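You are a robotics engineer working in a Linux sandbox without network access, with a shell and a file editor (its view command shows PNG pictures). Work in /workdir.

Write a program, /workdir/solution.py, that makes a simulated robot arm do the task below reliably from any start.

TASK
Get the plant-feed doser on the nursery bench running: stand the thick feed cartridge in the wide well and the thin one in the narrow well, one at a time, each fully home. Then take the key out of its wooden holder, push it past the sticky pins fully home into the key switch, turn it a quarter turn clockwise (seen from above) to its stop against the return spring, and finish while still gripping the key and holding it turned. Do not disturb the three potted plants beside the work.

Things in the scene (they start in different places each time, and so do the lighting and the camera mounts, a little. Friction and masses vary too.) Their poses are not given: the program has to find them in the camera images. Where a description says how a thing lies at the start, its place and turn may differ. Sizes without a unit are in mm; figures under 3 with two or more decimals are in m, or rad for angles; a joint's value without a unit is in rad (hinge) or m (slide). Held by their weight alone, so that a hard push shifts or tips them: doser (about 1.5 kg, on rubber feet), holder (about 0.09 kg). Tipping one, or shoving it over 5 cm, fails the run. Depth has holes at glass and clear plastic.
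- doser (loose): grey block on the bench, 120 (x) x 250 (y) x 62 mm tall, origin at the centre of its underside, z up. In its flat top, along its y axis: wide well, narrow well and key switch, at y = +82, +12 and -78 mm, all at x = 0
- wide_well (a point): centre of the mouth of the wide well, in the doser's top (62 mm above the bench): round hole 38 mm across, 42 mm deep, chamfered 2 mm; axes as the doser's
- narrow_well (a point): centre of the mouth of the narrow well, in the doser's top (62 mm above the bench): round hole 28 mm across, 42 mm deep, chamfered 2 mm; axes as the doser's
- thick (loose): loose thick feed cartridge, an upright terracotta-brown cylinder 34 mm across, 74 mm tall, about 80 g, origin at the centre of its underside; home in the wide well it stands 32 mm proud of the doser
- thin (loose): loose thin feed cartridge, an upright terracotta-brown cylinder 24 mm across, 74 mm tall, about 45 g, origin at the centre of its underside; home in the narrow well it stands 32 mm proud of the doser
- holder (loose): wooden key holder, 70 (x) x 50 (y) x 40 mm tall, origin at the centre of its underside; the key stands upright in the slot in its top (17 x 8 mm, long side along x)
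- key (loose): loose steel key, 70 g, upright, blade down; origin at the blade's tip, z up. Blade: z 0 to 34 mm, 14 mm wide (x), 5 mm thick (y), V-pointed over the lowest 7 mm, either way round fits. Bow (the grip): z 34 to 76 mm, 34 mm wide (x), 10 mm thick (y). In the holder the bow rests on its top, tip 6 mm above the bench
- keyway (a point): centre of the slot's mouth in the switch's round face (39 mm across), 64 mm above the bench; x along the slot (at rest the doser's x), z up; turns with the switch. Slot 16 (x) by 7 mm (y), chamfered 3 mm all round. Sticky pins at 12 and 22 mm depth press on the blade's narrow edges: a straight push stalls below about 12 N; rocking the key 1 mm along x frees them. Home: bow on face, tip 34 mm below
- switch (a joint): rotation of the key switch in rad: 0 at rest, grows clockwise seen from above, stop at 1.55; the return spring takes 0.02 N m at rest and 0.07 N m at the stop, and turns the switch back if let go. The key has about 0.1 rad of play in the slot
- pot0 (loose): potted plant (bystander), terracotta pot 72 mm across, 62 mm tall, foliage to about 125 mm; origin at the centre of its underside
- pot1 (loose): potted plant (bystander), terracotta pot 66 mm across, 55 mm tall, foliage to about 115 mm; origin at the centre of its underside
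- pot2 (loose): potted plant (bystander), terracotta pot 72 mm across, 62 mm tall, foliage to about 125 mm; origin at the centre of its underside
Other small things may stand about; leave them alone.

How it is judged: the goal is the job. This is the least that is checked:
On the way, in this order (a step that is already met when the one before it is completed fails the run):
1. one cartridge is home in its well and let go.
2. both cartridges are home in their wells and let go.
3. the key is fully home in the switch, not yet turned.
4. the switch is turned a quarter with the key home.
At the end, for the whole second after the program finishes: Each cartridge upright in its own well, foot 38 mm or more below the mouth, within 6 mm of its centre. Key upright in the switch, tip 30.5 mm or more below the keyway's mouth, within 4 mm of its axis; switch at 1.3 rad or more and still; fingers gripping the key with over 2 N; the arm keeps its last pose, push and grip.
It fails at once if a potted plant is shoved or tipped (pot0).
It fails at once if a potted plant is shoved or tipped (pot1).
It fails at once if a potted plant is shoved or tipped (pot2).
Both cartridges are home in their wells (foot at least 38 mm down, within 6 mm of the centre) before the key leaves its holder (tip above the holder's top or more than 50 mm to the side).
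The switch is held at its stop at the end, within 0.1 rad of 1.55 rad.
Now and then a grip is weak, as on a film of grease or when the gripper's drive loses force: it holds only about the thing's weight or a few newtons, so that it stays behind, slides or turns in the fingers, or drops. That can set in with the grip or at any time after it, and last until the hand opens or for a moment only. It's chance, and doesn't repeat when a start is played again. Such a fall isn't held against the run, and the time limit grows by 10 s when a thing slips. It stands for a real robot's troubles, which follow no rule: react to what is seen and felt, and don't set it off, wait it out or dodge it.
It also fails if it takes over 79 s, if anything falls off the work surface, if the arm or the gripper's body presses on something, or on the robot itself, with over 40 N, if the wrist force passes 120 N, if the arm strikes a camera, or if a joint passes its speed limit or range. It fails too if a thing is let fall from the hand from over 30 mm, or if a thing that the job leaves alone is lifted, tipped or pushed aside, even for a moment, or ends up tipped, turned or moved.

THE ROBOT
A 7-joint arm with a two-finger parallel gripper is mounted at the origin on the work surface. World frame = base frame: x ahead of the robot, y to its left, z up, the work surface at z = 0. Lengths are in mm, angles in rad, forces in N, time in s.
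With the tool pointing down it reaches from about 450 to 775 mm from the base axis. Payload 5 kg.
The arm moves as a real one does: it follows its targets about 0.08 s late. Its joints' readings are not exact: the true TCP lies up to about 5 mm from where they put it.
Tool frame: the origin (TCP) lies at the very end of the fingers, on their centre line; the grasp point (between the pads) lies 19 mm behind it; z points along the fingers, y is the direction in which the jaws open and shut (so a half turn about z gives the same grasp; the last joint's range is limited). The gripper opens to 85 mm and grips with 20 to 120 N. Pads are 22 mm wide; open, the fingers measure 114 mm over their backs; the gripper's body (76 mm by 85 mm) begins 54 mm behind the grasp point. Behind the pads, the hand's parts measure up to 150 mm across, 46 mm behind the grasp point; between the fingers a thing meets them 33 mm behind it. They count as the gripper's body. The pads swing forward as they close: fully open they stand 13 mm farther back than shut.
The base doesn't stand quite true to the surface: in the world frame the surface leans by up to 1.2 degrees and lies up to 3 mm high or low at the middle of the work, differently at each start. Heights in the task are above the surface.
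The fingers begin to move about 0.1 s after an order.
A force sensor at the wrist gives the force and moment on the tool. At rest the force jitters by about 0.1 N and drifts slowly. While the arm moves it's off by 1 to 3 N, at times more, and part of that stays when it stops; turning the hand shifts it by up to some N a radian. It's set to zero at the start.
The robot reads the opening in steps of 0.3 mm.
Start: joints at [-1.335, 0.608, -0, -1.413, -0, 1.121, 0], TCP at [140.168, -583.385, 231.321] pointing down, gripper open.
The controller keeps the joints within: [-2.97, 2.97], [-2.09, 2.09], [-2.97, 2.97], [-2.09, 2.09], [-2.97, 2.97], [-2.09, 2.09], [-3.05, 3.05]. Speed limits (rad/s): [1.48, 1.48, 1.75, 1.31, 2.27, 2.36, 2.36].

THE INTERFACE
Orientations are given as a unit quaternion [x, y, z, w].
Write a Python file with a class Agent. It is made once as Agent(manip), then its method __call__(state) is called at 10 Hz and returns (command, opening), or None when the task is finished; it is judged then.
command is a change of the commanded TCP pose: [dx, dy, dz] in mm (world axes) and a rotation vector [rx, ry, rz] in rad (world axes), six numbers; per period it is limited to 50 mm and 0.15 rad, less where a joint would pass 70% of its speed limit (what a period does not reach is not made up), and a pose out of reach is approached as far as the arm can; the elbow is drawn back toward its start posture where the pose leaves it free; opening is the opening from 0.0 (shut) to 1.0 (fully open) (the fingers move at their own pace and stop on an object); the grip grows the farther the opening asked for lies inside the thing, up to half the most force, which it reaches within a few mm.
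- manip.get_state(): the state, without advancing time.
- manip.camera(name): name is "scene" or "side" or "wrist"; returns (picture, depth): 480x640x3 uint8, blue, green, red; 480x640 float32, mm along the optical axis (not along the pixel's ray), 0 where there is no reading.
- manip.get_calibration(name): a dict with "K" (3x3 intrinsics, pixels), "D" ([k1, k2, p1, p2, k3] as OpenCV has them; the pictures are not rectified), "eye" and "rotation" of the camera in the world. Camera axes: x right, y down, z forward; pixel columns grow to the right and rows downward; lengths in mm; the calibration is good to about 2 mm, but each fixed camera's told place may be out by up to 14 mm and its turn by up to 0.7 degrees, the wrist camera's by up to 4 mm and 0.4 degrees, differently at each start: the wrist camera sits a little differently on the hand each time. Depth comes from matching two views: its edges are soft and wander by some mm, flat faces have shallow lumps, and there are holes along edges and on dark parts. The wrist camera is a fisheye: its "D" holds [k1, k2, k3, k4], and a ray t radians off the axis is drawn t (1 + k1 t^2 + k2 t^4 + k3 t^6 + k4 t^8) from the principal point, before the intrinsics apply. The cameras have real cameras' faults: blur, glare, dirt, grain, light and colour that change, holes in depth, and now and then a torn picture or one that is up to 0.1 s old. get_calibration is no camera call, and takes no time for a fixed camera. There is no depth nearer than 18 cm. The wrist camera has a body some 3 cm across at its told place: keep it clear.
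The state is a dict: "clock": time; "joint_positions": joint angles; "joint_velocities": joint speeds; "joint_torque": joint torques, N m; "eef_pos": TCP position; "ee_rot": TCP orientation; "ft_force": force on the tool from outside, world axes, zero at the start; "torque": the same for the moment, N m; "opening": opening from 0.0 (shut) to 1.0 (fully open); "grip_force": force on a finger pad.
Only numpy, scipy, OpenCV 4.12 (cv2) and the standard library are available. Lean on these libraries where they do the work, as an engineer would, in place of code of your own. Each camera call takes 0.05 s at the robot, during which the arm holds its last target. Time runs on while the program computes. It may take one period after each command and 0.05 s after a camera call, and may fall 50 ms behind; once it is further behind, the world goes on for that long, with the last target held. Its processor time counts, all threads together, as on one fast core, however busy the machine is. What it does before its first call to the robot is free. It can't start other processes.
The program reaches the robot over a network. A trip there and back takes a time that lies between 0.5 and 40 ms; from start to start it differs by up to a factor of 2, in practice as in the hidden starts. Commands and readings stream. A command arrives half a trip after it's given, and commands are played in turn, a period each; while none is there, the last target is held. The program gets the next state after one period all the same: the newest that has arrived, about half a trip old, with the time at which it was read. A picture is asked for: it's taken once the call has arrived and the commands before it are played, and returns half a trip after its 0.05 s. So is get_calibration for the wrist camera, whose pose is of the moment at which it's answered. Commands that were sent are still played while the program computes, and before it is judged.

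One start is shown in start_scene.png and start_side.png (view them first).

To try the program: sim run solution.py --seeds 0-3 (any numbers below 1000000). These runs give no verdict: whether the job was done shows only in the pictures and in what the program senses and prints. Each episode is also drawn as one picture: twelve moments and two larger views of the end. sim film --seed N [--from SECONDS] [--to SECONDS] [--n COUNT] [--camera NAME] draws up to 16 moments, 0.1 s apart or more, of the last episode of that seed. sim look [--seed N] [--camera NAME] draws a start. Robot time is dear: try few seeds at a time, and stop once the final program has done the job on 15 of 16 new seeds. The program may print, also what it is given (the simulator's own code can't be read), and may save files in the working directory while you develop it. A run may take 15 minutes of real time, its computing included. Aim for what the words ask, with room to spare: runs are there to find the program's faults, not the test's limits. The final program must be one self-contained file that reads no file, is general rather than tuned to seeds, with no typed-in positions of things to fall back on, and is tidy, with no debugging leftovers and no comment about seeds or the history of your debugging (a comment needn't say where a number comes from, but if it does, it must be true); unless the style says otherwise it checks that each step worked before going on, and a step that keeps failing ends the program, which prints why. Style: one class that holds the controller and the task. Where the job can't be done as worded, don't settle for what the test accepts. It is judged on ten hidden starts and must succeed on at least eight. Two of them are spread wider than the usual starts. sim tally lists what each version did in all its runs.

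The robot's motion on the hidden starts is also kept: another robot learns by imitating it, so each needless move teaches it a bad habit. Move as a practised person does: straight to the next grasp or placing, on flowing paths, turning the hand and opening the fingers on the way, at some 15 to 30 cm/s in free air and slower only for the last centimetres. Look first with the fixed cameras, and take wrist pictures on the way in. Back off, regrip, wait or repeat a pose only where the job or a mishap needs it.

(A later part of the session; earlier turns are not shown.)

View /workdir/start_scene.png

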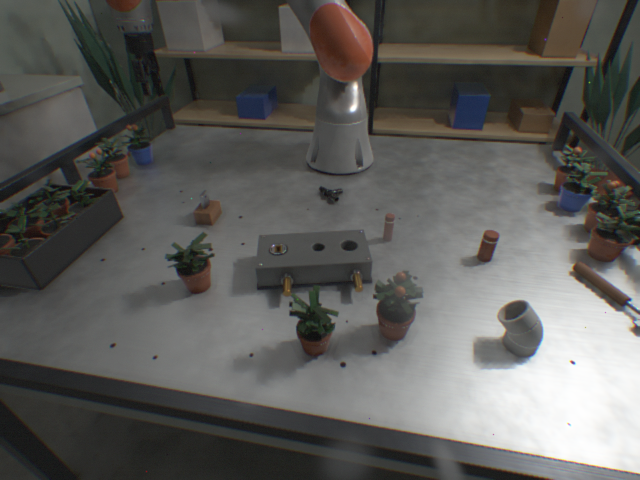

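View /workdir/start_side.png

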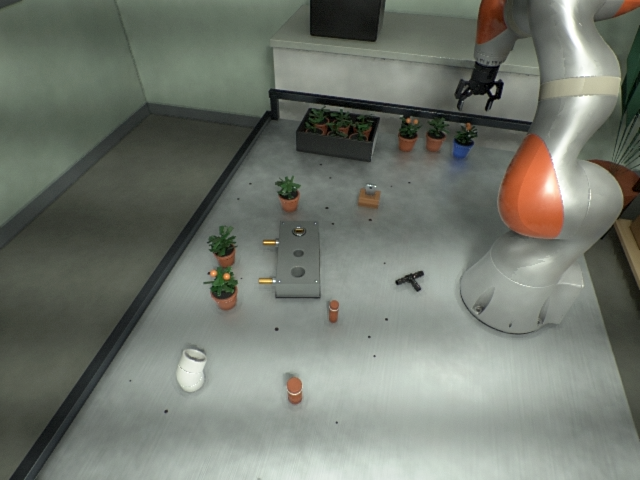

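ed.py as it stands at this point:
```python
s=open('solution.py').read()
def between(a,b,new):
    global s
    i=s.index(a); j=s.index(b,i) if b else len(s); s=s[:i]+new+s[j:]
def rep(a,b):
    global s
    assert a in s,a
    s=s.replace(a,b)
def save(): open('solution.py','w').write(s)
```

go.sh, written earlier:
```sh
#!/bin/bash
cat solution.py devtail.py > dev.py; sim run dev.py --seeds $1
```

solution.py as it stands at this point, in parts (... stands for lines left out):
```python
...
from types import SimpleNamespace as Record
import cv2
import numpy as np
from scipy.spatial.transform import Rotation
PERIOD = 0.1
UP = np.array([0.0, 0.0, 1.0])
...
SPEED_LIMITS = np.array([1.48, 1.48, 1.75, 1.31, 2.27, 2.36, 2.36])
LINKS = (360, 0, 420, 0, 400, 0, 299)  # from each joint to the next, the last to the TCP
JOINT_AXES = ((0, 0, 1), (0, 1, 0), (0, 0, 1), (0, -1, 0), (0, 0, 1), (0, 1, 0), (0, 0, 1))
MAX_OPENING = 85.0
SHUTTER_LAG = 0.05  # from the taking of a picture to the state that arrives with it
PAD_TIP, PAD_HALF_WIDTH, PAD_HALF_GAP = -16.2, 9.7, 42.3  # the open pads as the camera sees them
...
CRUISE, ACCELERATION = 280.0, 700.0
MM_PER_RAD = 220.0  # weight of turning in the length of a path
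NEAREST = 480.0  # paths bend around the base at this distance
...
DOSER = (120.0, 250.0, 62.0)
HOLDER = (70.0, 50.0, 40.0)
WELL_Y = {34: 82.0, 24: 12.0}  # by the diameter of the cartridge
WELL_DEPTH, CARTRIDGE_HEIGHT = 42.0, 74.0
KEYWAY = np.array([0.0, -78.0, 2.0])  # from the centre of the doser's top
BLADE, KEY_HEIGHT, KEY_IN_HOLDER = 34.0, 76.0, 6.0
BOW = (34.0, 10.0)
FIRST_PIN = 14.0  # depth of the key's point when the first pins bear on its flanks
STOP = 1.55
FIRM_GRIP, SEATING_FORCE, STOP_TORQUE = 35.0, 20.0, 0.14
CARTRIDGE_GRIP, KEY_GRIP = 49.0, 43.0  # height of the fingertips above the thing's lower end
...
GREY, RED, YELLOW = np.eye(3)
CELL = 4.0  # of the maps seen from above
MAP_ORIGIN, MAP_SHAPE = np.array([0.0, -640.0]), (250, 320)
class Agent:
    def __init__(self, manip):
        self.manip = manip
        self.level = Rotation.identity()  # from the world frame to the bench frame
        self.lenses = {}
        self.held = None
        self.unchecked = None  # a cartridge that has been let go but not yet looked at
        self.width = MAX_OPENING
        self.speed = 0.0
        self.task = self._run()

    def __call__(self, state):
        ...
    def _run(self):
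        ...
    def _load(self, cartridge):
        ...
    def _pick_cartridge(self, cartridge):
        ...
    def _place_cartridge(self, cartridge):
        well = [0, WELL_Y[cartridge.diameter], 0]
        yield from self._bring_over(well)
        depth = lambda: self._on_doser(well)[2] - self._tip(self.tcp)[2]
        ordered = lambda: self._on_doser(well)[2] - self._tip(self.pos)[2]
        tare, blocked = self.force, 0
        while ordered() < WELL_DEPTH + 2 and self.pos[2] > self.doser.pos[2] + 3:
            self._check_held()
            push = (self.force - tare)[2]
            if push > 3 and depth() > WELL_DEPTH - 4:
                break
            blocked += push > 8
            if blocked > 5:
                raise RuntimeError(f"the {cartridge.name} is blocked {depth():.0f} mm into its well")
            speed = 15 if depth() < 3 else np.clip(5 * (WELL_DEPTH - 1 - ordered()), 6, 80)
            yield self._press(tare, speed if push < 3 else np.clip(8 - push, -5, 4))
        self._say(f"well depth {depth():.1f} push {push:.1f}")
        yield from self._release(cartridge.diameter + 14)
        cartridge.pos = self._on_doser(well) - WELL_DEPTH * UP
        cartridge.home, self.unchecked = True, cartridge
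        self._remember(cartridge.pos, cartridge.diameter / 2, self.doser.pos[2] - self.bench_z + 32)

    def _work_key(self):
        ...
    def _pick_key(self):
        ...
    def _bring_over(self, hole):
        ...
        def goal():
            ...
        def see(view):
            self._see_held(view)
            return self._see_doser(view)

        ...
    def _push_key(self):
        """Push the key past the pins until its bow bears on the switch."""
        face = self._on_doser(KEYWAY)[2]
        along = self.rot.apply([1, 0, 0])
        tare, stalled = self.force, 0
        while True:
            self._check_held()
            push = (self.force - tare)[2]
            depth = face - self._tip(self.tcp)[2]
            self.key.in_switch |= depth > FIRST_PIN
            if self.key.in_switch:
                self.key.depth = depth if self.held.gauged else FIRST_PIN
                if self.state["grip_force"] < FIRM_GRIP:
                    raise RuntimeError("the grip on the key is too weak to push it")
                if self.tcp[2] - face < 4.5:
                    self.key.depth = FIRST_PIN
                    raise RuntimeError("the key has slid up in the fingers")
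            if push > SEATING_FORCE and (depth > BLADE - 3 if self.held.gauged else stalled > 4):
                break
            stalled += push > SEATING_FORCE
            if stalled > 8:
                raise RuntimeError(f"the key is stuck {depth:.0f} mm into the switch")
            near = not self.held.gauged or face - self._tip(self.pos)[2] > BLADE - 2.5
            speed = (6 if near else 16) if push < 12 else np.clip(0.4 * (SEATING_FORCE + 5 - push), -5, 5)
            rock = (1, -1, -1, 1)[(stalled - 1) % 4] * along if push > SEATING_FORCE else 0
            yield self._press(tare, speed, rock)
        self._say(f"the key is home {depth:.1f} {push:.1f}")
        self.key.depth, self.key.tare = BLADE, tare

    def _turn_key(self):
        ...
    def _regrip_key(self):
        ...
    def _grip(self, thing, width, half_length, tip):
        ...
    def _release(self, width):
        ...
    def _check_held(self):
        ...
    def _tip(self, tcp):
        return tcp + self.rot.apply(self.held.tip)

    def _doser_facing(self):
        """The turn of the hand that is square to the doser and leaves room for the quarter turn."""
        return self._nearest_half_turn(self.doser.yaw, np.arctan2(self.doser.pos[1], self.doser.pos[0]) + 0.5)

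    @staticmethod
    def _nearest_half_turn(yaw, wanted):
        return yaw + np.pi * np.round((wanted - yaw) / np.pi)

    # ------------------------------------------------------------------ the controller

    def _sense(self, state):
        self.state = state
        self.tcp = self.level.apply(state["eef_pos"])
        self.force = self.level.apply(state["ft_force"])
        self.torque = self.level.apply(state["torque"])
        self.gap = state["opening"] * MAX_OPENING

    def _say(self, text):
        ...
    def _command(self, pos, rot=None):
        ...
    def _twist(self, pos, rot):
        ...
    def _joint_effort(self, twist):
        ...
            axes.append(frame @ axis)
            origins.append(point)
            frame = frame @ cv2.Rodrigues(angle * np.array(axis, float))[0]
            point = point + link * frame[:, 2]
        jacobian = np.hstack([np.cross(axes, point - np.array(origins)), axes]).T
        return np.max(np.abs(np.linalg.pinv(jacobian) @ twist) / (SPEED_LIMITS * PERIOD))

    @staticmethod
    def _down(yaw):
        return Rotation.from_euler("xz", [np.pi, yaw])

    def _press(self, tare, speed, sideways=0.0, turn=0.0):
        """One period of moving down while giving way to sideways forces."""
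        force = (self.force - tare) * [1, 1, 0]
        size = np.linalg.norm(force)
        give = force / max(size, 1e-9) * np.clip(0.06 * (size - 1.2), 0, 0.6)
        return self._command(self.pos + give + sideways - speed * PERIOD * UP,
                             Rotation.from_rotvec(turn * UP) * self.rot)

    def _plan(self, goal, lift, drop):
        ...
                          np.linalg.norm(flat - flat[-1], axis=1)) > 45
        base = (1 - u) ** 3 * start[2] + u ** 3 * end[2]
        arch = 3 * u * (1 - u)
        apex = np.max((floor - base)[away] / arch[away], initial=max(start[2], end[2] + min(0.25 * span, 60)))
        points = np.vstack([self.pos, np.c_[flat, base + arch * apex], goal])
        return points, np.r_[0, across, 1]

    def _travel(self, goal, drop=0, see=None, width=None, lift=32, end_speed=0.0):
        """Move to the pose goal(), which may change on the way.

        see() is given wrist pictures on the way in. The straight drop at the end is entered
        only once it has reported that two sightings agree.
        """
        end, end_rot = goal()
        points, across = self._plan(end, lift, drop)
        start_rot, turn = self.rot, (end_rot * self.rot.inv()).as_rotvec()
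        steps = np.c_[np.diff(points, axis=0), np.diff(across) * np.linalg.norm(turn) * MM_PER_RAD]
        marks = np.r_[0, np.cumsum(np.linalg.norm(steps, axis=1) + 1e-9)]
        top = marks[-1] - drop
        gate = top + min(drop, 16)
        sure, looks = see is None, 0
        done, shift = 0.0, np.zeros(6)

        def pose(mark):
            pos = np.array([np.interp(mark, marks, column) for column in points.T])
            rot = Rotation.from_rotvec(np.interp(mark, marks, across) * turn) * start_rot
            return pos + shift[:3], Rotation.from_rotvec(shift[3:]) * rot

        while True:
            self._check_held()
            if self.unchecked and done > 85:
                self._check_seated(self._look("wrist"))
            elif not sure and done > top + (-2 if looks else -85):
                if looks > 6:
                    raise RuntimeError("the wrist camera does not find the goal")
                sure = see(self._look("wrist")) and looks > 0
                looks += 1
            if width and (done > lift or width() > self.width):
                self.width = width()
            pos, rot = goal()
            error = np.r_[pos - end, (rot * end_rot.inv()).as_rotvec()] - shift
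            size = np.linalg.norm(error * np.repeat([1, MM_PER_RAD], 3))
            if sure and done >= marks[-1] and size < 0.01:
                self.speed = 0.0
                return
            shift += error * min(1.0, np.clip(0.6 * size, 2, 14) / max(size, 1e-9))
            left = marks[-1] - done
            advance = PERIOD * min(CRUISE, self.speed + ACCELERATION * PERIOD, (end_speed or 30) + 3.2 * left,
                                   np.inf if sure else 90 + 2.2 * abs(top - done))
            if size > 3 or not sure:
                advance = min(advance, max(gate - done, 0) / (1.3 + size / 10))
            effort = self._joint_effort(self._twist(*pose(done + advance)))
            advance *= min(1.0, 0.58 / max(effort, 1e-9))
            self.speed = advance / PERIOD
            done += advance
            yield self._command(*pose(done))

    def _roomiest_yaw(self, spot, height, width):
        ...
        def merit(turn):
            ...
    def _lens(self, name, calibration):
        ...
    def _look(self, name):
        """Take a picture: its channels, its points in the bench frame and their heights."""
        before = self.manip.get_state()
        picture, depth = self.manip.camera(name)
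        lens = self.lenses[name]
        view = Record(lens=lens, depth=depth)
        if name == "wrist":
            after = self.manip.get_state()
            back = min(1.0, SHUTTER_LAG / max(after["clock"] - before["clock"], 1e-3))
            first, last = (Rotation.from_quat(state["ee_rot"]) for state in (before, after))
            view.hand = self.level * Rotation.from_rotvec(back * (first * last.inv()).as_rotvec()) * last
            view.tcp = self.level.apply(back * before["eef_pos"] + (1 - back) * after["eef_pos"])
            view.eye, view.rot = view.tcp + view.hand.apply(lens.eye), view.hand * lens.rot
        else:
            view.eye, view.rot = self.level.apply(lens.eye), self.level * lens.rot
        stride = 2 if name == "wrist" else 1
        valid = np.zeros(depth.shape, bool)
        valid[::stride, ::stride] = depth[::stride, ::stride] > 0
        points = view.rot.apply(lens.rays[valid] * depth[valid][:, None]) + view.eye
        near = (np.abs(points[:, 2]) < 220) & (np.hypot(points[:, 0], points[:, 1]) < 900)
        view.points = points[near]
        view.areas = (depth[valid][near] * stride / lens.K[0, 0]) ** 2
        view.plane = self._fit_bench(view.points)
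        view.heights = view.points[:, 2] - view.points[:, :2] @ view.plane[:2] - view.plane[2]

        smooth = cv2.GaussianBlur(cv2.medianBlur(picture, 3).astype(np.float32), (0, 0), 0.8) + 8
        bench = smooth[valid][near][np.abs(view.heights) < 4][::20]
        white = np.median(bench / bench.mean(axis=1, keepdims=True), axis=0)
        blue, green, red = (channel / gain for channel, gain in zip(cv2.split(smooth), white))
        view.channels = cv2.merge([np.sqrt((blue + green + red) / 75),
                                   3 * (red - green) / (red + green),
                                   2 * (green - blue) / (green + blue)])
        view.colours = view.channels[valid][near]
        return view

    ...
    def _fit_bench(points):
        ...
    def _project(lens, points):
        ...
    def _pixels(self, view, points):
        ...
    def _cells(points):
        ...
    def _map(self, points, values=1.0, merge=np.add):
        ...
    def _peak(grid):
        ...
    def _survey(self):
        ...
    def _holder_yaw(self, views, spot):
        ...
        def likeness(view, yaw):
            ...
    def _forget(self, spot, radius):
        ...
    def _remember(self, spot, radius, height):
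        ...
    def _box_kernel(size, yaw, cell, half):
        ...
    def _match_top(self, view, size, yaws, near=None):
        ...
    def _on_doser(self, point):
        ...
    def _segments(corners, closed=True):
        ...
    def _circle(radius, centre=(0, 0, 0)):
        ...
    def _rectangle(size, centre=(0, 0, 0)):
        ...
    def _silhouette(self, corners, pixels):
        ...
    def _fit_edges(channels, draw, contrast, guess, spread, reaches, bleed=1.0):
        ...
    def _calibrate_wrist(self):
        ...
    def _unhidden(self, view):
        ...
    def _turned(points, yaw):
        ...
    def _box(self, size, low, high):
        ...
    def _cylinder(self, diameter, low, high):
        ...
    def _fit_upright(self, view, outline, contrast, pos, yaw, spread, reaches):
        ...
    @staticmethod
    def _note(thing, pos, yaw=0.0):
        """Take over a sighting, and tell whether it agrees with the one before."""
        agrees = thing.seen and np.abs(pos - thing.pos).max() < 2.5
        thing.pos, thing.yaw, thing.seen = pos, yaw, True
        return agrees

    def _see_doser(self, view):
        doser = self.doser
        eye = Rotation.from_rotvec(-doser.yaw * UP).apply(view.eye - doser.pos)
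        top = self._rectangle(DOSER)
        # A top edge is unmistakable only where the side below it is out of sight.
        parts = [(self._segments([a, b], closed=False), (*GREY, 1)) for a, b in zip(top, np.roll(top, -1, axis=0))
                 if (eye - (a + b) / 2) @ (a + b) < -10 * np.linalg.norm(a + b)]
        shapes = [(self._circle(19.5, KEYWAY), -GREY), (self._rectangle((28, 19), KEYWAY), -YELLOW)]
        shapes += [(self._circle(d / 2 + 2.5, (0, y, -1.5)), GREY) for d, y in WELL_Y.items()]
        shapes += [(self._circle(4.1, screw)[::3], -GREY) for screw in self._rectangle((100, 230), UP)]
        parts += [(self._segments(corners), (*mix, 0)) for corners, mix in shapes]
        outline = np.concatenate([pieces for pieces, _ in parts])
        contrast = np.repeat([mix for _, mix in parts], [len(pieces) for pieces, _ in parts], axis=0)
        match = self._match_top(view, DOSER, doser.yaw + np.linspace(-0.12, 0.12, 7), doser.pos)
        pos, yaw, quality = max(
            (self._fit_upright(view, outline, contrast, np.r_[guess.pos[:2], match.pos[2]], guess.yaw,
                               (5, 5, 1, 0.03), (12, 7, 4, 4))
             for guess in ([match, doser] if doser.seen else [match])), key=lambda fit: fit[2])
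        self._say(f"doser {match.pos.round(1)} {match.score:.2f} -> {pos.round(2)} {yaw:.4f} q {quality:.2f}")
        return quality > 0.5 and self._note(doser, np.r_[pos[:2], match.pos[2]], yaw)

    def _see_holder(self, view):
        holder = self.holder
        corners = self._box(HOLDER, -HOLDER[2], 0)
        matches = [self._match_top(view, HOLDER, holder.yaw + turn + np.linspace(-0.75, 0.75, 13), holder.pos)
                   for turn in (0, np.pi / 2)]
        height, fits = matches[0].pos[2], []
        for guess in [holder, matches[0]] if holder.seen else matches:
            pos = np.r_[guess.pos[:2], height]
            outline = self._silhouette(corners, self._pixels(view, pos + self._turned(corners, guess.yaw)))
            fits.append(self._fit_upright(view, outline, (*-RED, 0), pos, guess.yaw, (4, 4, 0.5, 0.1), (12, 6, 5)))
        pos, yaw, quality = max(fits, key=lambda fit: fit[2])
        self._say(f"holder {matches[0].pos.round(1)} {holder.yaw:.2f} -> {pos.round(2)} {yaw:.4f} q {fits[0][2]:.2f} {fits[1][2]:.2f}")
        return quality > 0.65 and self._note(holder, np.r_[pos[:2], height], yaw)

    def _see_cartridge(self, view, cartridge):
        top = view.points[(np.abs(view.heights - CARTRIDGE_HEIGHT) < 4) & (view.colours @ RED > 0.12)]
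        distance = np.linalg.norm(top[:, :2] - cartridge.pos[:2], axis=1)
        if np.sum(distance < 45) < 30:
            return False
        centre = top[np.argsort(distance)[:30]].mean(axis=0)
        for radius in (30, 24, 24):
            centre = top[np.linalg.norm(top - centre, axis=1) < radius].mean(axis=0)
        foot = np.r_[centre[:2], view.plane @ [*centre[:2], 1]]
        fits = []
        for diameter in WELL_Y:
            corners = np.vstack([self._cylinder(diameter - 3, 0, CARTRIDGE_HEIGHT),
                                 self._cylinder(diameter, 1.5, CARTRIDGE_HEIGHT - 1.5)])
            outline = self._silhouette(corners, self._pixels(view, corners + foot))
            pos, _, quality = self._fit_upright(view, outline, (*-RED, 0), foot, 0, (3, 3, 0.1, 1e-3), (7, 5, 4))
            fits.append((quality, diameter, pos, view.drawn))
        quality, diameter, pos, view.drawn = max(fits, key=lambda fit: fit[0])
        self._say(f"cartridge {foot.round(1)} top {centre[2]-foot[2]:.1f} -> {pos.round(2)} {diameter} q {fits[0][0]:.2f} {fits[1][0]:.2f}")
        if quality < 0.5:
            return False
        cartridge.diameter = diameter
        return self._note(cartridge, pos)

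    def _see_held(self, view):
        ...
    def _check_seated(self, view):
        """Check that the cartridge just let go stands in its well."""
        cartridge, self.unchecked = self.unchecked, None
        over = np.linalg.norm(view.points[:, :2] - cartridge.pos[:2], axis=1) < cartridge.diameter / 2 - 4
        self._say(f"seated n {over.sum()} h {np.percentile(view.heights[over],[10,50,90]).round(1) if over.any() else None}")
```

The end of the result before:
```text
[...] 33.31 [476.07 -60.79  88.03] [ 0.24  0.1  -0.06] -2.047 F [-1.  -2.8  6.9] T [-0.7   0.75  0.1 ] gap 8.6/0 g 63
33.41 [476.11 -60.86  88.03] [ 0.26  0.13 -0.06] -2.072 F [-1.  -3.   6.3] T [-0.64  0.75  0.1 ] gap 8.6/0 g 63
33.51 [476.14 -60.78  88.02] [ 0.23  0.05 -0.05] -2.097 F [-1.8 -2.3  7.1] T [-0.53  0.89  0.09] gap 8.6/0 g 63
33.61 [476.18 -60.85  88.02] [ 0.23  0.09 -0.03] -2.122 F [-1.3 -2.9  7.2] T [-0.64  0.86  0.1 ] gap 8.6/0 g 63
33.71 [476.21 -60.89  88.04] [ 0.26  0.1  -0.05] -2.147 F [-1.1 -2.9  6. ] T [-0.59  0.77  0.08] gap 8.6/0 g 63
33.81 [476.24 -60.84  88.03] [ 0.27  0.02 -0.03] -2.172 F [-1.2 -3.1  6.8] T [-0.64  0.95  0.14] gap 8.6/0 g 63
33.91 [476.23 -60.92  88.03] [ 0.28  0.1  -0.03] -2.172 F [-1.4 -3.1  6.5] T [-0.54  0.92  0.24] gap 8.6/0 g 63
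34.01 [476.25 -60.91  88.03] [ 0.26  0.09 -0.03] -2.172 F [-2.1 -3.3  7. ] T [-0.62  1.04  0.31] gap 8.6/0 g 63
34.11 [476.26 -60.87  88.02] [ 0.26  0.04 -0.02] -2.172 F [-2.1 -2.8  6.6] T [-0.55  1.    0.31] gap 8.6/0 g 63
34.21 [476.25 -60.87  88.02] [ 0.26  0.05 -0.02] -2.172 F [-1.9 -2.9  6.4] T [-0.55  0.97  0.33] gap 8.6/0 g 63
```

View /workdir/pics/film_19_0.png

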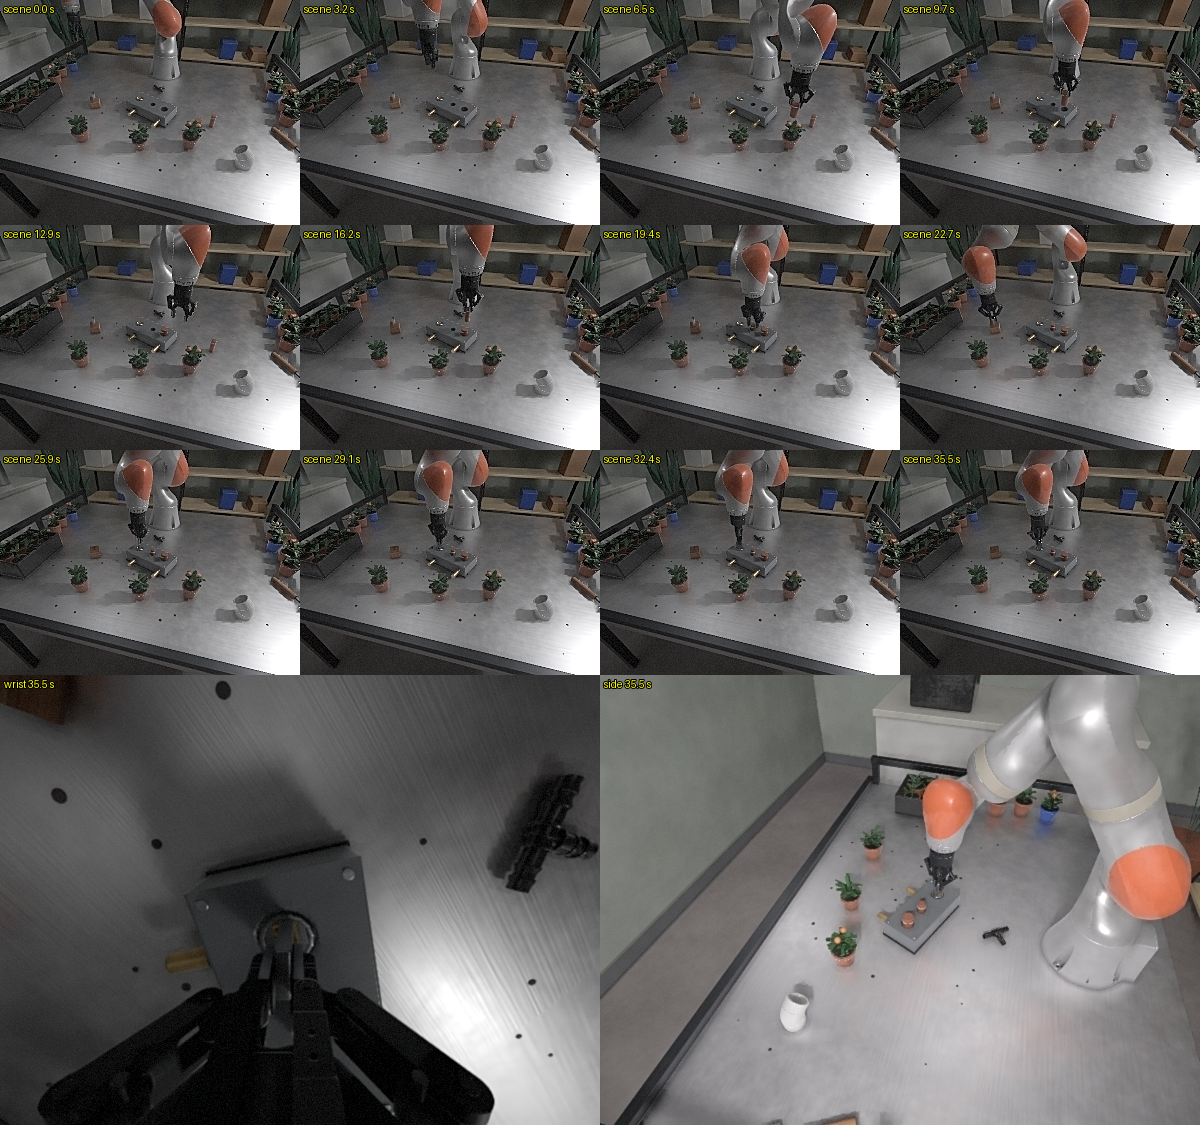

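```bash
cd /workdir; python3 - <<'E'
from ed import *
rep("drop=68,","drop=80,")
rep("drop=28,","drop=42,")
rep("gate = top + min(drop, 16)","gate = top + min(drop, 28)")
rep("done > top + (-2 if looks else -85)","done > top + (17 if seen else -75)")
rep("sure, looks = see is None, 0","sure, looks = see is None, 0")
rep("sure = see(self._look(\"wrist\")) and looks > 0\n                looks += 1","sure = see(self._look(\"wrist\")) and seen\n                seen, looks = True, looks + 1")
rep("see=None, width=None,","see=None, seen=False, width=None,")
rep("drop=42, see=see,","drop=42, see=see, seen=self.doser.seen,")
rep("np.inf if sure else 90 + 2.2 * abs(top - done))","np.inf if sure else 85 + 2.2 * max(top - done, 0))")
rep("max(gate - done, 0) / (1.3 + size / 10)","max(gate - done, 0) / (1.1 + size / 10)")
rep("            self._see_held(view)\n","            if np.linalg.norm((view.tcp - self._on_doser(hole))[:2]) < 25:\n                self._see_held(view)\n")
rep("        self.state = state\n","        self.earlier, self.state = self.state or state, state\n")
rep("        self.lenses = {}\n","        self.lenses = {}\n        self.state = None\n")
rep("            view.eye, view.rot = view.tcp","""            # How far sideways the picture would be out if it were a period old.
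            turned = Rotation.from_quat(self.earlier["ee_rot"]).inv() * self.level.inv() * view.hand
            view.drift = (np.linalg.norm((view.tcp - self.level.apply(self.earlier["eef_pos"]))[:2])
                          + 60 * turned.magnitude())
            view.eye, view.rot = view.tcp""")
between("    @staticmethod\n    def _note(","    def _see_doser(",'''    def _note(self, thing, view, pos, yaw, quality):
        """Take over a sighting, and tell whether it can be relied on.

        A picture may be a little old. That does no harm if the hand was only coming down, except
        that the thing then seems lower than it is.
        """
        miss = np.linalg.norm((pos - thing.pos)[:2])
        sure = (thing.seen and miss < 1.5) or (view.drift < 1.2 and quality > 0.7)
        self._say(f"   miss {miss:.1f} drift {view.drift:.1f} sure {sure}")
        thing.levels = (thing.levels[-2:] if thing.seen else []) + [pos[2]]
        thing.pos, thing.yaw, thing.seen = np.r_[pos[:2], max(thing.levels)], yaw, True
        return sure

''')
rep("self._note(doser, np.r_[pos[:2], match.pos[2]], yaw)","self._note(doser, view, np.r_[pos[:2], match.pos[2]], yaw, quality)")
rep("self._note(holder, np.r_[pos[:2], height], yaw)","self._note(holder, view, np.r_[pos[:2], height], yaw, quality)")
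rep("self._note(cartridge, pos)","self._note(cartridge, view, pos, 0.0, quality)")
rep("give = force / max(size, 1e-9) * np.clip(0.06 * (size - 1.2), 0, 0.6)","give = force / max(size, 1e-9) * np.clip(yielding * (size - 1.0), 0, 0.6)")
rep("def _press(self, tare, speed, sideways=0.0, turn=0.0)","def _press(self, tare, speed, yielding=0.07, sideways=0.0, turn=0.0)")
rep("np.clip(8 - push, -5, 4))","np.clip(0.6 * (9 - push), -4, 4),\n                              0.3 if push > 3 else 0.07)")
rep("blocked += push > 8\n            if blocked > 5:","blocked += push > 5\n            if blocked > 9:")
rep("yield self._press(tare, speed, rock)","yield self._press(tare, speed, 0.25 if push > 3 and depth < 6 else 0.07, rock)")
rep("(1, -1, -1, 1)[(stalled - 1) % 4] * along","(0.8, -0.8, -0.8, 0.8)[(stalled - 1) % 4] * along")
rep("self.key.depth = depth if self.held.gauged else FIRST_PIN","self.key.depth = depth")
rep("(depth > BLADE - 3 if self.held.gauged else stalled > 4)","(depth > BLADE - 3 or (stalled > 4 and not self.held.gauged))")
between("        over = np.linalg.norm(view.points[:, :2] - cartridge.pos",None,'''        over = np.linalg.norm(view.points[:, :2] - cartridge.pos[:2], axis=1) < 35
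        proud = view.heights[over & (view.heights > DOSER[2] + 20)] - DOSER[2]
        self._say(f"seated n {len(proud)} h {np.percentile(proud,[10,50,75,90]).round(1) if len(proud) else None}")
''')
save()
E
./go.sh 3-10 > out.txt; grep -v -e 'held n' -e ' cart ' -e mount -e 'dip' -e ' rest ' -e '\->' -e 'drawn' out.txt | cut -c1-170
```

```text
seed 3: ran (35.26 s, 0.47 s of it while the program computed)
  peaks (forces smoothed over 0.04 s; joint_speed as a share of its limit): {'wrist_N': 25.63, 'joint_speed': 0.44}
  printed:
    log r_1223.64_167.26
    [  4.4 s]    miss 7.7 drift 35.0 sure False
    [  5.2 s]    miss 0.9 drift 0.0 sure True
    [  6.2 s] gripped 32.1 59
    [  7.5 s]    miss 6.7 drift 36.1 sure False
    [  8.2 s]    miss 1.2 drift 0.2 sure True
    [ 10.5 s] well depth 42.0 push 8.2
    [ 11.2 s] seated n 888 h [26.9 32.3 32.8 33.2]
    [ 12.0 s]    miss 7.6 drift 34.4 sure False
    [ 12.7 s]    miss 1.1 drift 0.2 sure True
    [ 13.8 s] gripped 21.9 59
    [ 14.2 s] the cartridge has slipped out of the fingers
    [ 14.2 s]    miss 1.2 drift 7.5 sure False
    [ 14.7 s]    miss 1.0 drift 1.1 sure True
    [ 15.8 s] gripped 21.9 59
    [ 16.2 s] the cartridge has slipped out of the fingers
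    [ 16.2 s]    miss 1.5 drift 7.6 sure False
    [ 16.8 s]    miss 1.1 drift 1.2 sure True
    [ 17.9 s] gripped 21.9 59
    [ 20.0 s]    miss 0.2 drift 0.0 sure True
    [ 22.0 s] well depth 40.2 push 7.1
    [ 22.7 s] seated n 473 h [26.4 31.9 32.5 32.9]
    [ 24.0 s]    miss 24.9 drift 34.4 sure False
    [ 24.7 s]    miss 1.0 drift 1.0 sure True
    [ 25.8 s] gripped 8.9 60
    [ 27.9 s] held key n 96 x [-4.3  5.9  7.1] z [30.9 36.5 65.5]
    [ 27.9 s]    miss 0.4 drift 0.3 sure True
    [ 31.2 s] the key is home 34.1 20.5
    [ 33.9 s] turned 1.78 0.27
    [ 33.9 s] done: both cartridges are home and the key is held at the stop
seed 4: ran (31.36 s, 0.42 s of it while the program computed)
  peaks (forces smoothed over 0.04 s; joint_speed as a share of its limit): {'wrist_N': 28.17, 'joint_speed': 0.58}
  printed:
    log r_1238.80_195.33
    [  4.8 s]    miss 18.9 drift 32.1 sure False
    [  5.6 s]    miss 19.2 drift 0.0 sure False
    [  5.8 s]    miss 1.1 drift 4.0 sure True
    [  7.0 s] gripped 32.1 59
    [  8.8 s]    miss 4.9 drift 31.6 sure False
    [  9.4 s]    miss 0.5 drift 0.0 sure True
    [ 11.6 s] well depth 41.5 push 6.4
    [ 12.3 s] seated n 945 h [30.  32.2 32.7 33.1]
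    [ 13.0 s]    miss 10.2 drift 32.2 sure False
    [ 13.6 s]    miss 1.2 drift 0.3 sure True
    [ 14.7 s] gripped 21.9 58
    [ 16.7 s]    miss 0.5 drift 0.0 sure True
    [ 19.0 s] well depth 41.8 push 15.0
    [ 19.7 s] seated n 465 h [25.3 31.8 32.3 32.7]
    [ 20.5 s]    miss 13.1 drift 31.3 sure False
    [ 21.2 s]    miss 1.2 drift 0.1 sure True
    [ 22.4 s] gripped 8.9 61
    [ 24.2 s] held key n 53 x [-3.3  3.8  6.6] z [33.9 42.4 57.5]
    [ 24.2 s]    miss 0.6 drift 0.1 sure True
    [ 27.3 s] the key is home 33.9 26.5
    [ 30.0 s] turned 1.78 0.26
    [ 30.0 s] done: both cartridges are home and the key is held at the stop
seed 5: ran (31.91 s, 0.42 s of it while the program computed)
  peaks (forces smoothed over 0.04 s; joint_speed as a share of its limit): {'wrist_N': 34.42, 'joint_speed': 0.46}
  printed:
    log r_1227.02_154.50
    [  4.4 s]    miss 13.5 drift 35.7 sure False
    [  5.2 s]    miss 15.7 drift 0.0 sure True
    [  6.5 s] gripped 32.1 59
    [  7.7 s]    miss 3.2 drift 36.7 sure False
    [  8.3 s]    miss 0.2 drift 0.3 sure True
    [ 10.7 s] well depth 42.3 push 21.4
    [ 11.4 s] seated n 950 h [27.7 32.  32.5 32.9]
    [ 12.4 s]    miss 23.5 drift 36.5 sure False
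    [ 13.1 s]    miss 19.6 drift 0.6 sure True
    [ 14.5 s] gripped 21.9 58
    [ 16.8 s]    miss 0.2 drift 0.5 sure True
    [ 19.1 s] well depth 42.5 push 12.2
    [ 19.8 s] seated n 469 h [25.  31.6 32.1 32.5]
    [ 21.2 s]    miss 19.0 drift 0.1 sure True
    [ 22.6 s] gripped 8.9 61
    [ 24.2 s] held key n 39 x [-3.8  5.8  7.1] z [32.  36.6 61.4]
    [ 24.2 s]    miss 0.6 drift 0.2 sure True
    [ 27.9 s] the key is home 35.2 31.7
    [ 30.6 s] turned 1.78 0.23
    [ 30.6 s] done: both cartridges are home and the key is held at the stop
seed 6: ran (29.87 s, 0.44 s of it while the program computed)
  peaks (forces smoothed over 0.04 s; joint_speed as a share of its limit): {'wrist_N': 34.94, 'joint_speed': 0.52}
  printed:
    log r_1228.58_170.54
    [  4.8 s]    miss 8.6 drift 35.8 sure False
    [  5.5 s]    miss 1.4 drift 0.2 sure True
    [  6.5 s] gripped 32.1 59
    [  7.5 s]    miss 6.9 drift 34.0 sure False
    [  8.3 s]    miss 0.2 drift 0.1 sure True
    [ 10.5 s] well depth 41.4 push 9.9
    [ 11.2 s] seated n 984 h [29.2 32.1 32.5 33. ]
    [ 12.1 s]    miss 7.6 drift 0.5 sure True
    [ 13.3 s] gripped 22.2 58
    [ 14.8 s]    miss 0.4 drift 0.1 sure True
    [ 17.1 s] well depth 42.1 push 9.1
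    [ 17.8 s] seated n 413 h [25.2 31.9 32.4 32.9]
    [ 18.7 s]    miss 28.6 drift 35.1 sure False
    [ 19.5 s]    miss 1.1 drift 1.4 sure True
    [ 20.7 s] gripped 8.9 61
    [ 22.5 s] held key n 52 x [-7.1  2.6  5.8] z [31.5 39.8 65.8]
    [ 22.5 s]    miss 0.7 drift 0.2 sure True
    [ 25.9 s] the key is home 34.7 30.9
    [ 28.6 s] turned 1.78 0.29
    [ 28.6 s] done: both cartridges are home and the key is held at the stop
seed 7: ran (32.99 s, 0.32 s of it while the program computed)
  peaks (forces smoothed over 0.04 s; joint_speed as a share of its limit): {'wrist_N': 30.08, 'joint_speed': 0.44}
  printed:
    log r_1203.51_151.98
    [  4.8 s]    miss 12.4 drift 34.2 sure False
    [  5.5 s]    miss 23.7 drift 0.1 sure True
    [  6.8 s] gripped 32.1 59
    [  8.4 s]    miss 15.5 drift 36.8 sure False
    [  9.2 s]    miss 0.7 drift 0.0 sure True
    [ 11.4 s] well depth 41.2 push 13.8
    [ 12.1 s] seated n 948 h [28.2 32.3 32.8 33.2]
    [ 13.3 s]    miss 15.3 drift 34.6 sure False
    [ 14.1 s]    miss 3.3 drift 0.1 sure True
    [ 15.2 s] gripped 21.9 59
    [ 17.7 s]    miss 0.6 drift 0.2 sure True
    [ 20.0 s] well depth 42.0 push 8.4
    [ 20.7 s] seated n 465 h [24.1 31.8 32.4 32.9]
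    [ 21.7 s]    miss 30.9 drift 38.0 sure False
    [ 22.5 s]    miss 0.9 drift 0.1 sure True
    [ 23.7 s] gripped 8.9 61
    [ 25.7 s] held key n 74 x [-1.6  6.1  7.4] z [33.7 38.7 59.5]
    [ 25.7 s]    miss 0.9 drift 0.1 sure True
    [ 29.0 s] the key is home 33.8 28.5
    [ 31.7 s] turned 1.78 0.23
    [ 31.7 s] done: both cartridges are home and the key is held at the stop
seed 8: ran (31.81 s, 0.41 s of it while the program computed)
  peaks (forces smoothed over 0.04 s; joint_speed as a share of its limit): {'wrist_N': 29.26, 'joint_speed': 0.44}
  printed:
    log r_1258.39_176.57
    [  4.5 s]    miss 10.8 drift 35.2 sure False
    [  5.2 s]    miss 2.1 drift 0.1 sure True
    [  6.3 s] gripped 32.1 58
    [  7.3 s]    miss 3.5 drift 34.1 sure False
    [  8.0 s]    miss 0.6 drift 0.4 sure True
    [ 10.3 s] well depth 41.9 push 14.8
    [ 11.0 s] seated n 893 h [27.1 31.8 32.3 32.7]
    [ 11.6 s]    miss 3.7 drift 34.4 sure False
    [ 12.3 s]    miss 1.8 drift 0.2 sure True
    [ 13.4 s] gripped 21.9 58
    [ 15.4 s]    miss 0.7 drift 0.4 sure True
    [ 17.8 s] well depth 42.3 push 18.3
    [ 18.5 s] seated n 480 h [25.5 31.7 32.3 32.7]
    [ 20.7 s]    miss 18.5 drift 0.0 sure True
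    [ 22.1 s] gripped 8.9 61
    [ 24.6 s] held key n 63 x [-2.4  5.6  6.8] z [31.5 36.3 59.4]
    [ 24.6 s]    miss 0.3 drift 0.0 sure True
    [ 27.9 s] the key is home 34.6 23.7
    [ 30.5 s] turned 1.75 0.23
    [ 30.5 s] done: both cartridges are home and the key is held at the stop
seed 9: ran (31.31 s, 0.42 s of it while the program computed)
  peaks (forces smoothed over 0.04 s; joint_speed as a share of its limit): {'wrist_N': 31.92, 'joint_speed': 0.52}
  printed:
    log r_1226.86_187.03
    [  4.8 s]    miss 10.3 drift 32.5 sure False
    [  5.5 s]    miss 1.5 drift 0.0 sure True
    [  6.6 s] gripped 31.8 59
    [  7.6 s]    miss 23.8 drift 36.2 sure False
    [  8.4 s]    miss 13.9 drift 0.1 sure True
    [ 10.7 s] well depth 41.4 push 11.2
    [ 11.4 s] seated n 980 h [27.1 31.5 32.  32.4]
    [ 11.9 s]    miss 9.8 drift 25.1 sure False
    [ 12.7 s]    miss 0.6 drift 0.1 sure True
    [ 13.8 s] gripped 21.9 58
    [ 15.7 s]    miss 0.3 drift 0.2 sure True
    [ 18.0 s] well depth 42.0 push 12.5
    [ 18.7 s] seated n 483 h [24.  31.5 32.  32.4]
    [ 19.9 s]    miss 28.6 drift 34.1 sure False
    [ 20.6 s]    miss 1.2 drift 0.9 sure True
    [ 21.7 s] gripped 8.9 61
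    [ 23.9 s] held key n 78 x [-1.7  5.7  6.8] z [32.4 37.2 57. ]
    [ 23.9 s]    miss 1.0 drift 0.2 sure True
    [ 27.3 s] the key is home 34.6 29.9
    [ 30.0 s] turned 1.78 0.30
    [ 30.0 s] done: both cartridges are home and the key is held at the stop
seed 10: ran (33.73 s, 0.47 s of it while the program computed)
  peaks (forces smoothed over 0.04 s; joint_speed as a share of its limit): {'wrist_N': 29.21, 'joint_speed': 0.51}
  printed:
    log r_1227.57_179.42
    [  4.3 s]    miss 19.0 drift 31.5 sure False
    [  5.1 s]    miss 0.3 drift 0.0 sure True
    [  6.2 s] gripped 32.1 59
    [  7.4 s]    miss 28.0 drift 32.5 sure False
    [  8.1 s]    miss 12.9 drift 0.0 sure True
    [ 10.4 s] well depth 41.3 push 14.4
    [ 11.1 s] seated n 897 h [27.5 32.1 32.6 33. ]
    [ 12.1 s]    miss 17.0 drift 32.0 sure False
    [ 12.8 s]    miss 1.1 drift 0.1 sure True
    [ 13.8 s] gripped 21.9 59
    [ 14.2 s] the cartridge has slipped out of the fingers
    [ 14.2 s]    miss 3.7 drift 7.3 sure False
    [ 14.9 s]    miss 2.5 drift 0.1 sure True
    [ 16.0 s] gripped 21.9 59
    [ 18.2 s]    miss 0.1 drift 0.2 sure True
    [ 20.3 s] well depth 41.4 push 11.1
    [ 21.0 s] seated n 460 h [24.  32.  32.5 33. ]
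    [ 22.0 s]    miss 55.5 drift 31.1 sure False
    [ 22.9 s]    miss 17.2 drift 2.4 sure False
    [ 23.1 s]    miss 0.2 drift 3.2 sure True
    [ 24.4 s] gripped 8.9 60
    [ 26.4 s] held key n 33 x [2.4 6.4 7.3] z [30.5 34.5 45.6]
    [ 26.4 s]    miss 1.0 drift 0.3 sure True
    [ 29.6 s] the key is home 34.1 25.4
    [ 32.4 s] turned 1.80 0.31
    [ 32.4 s] done: both cartridges are home and the key is held at the stop
8 run
```

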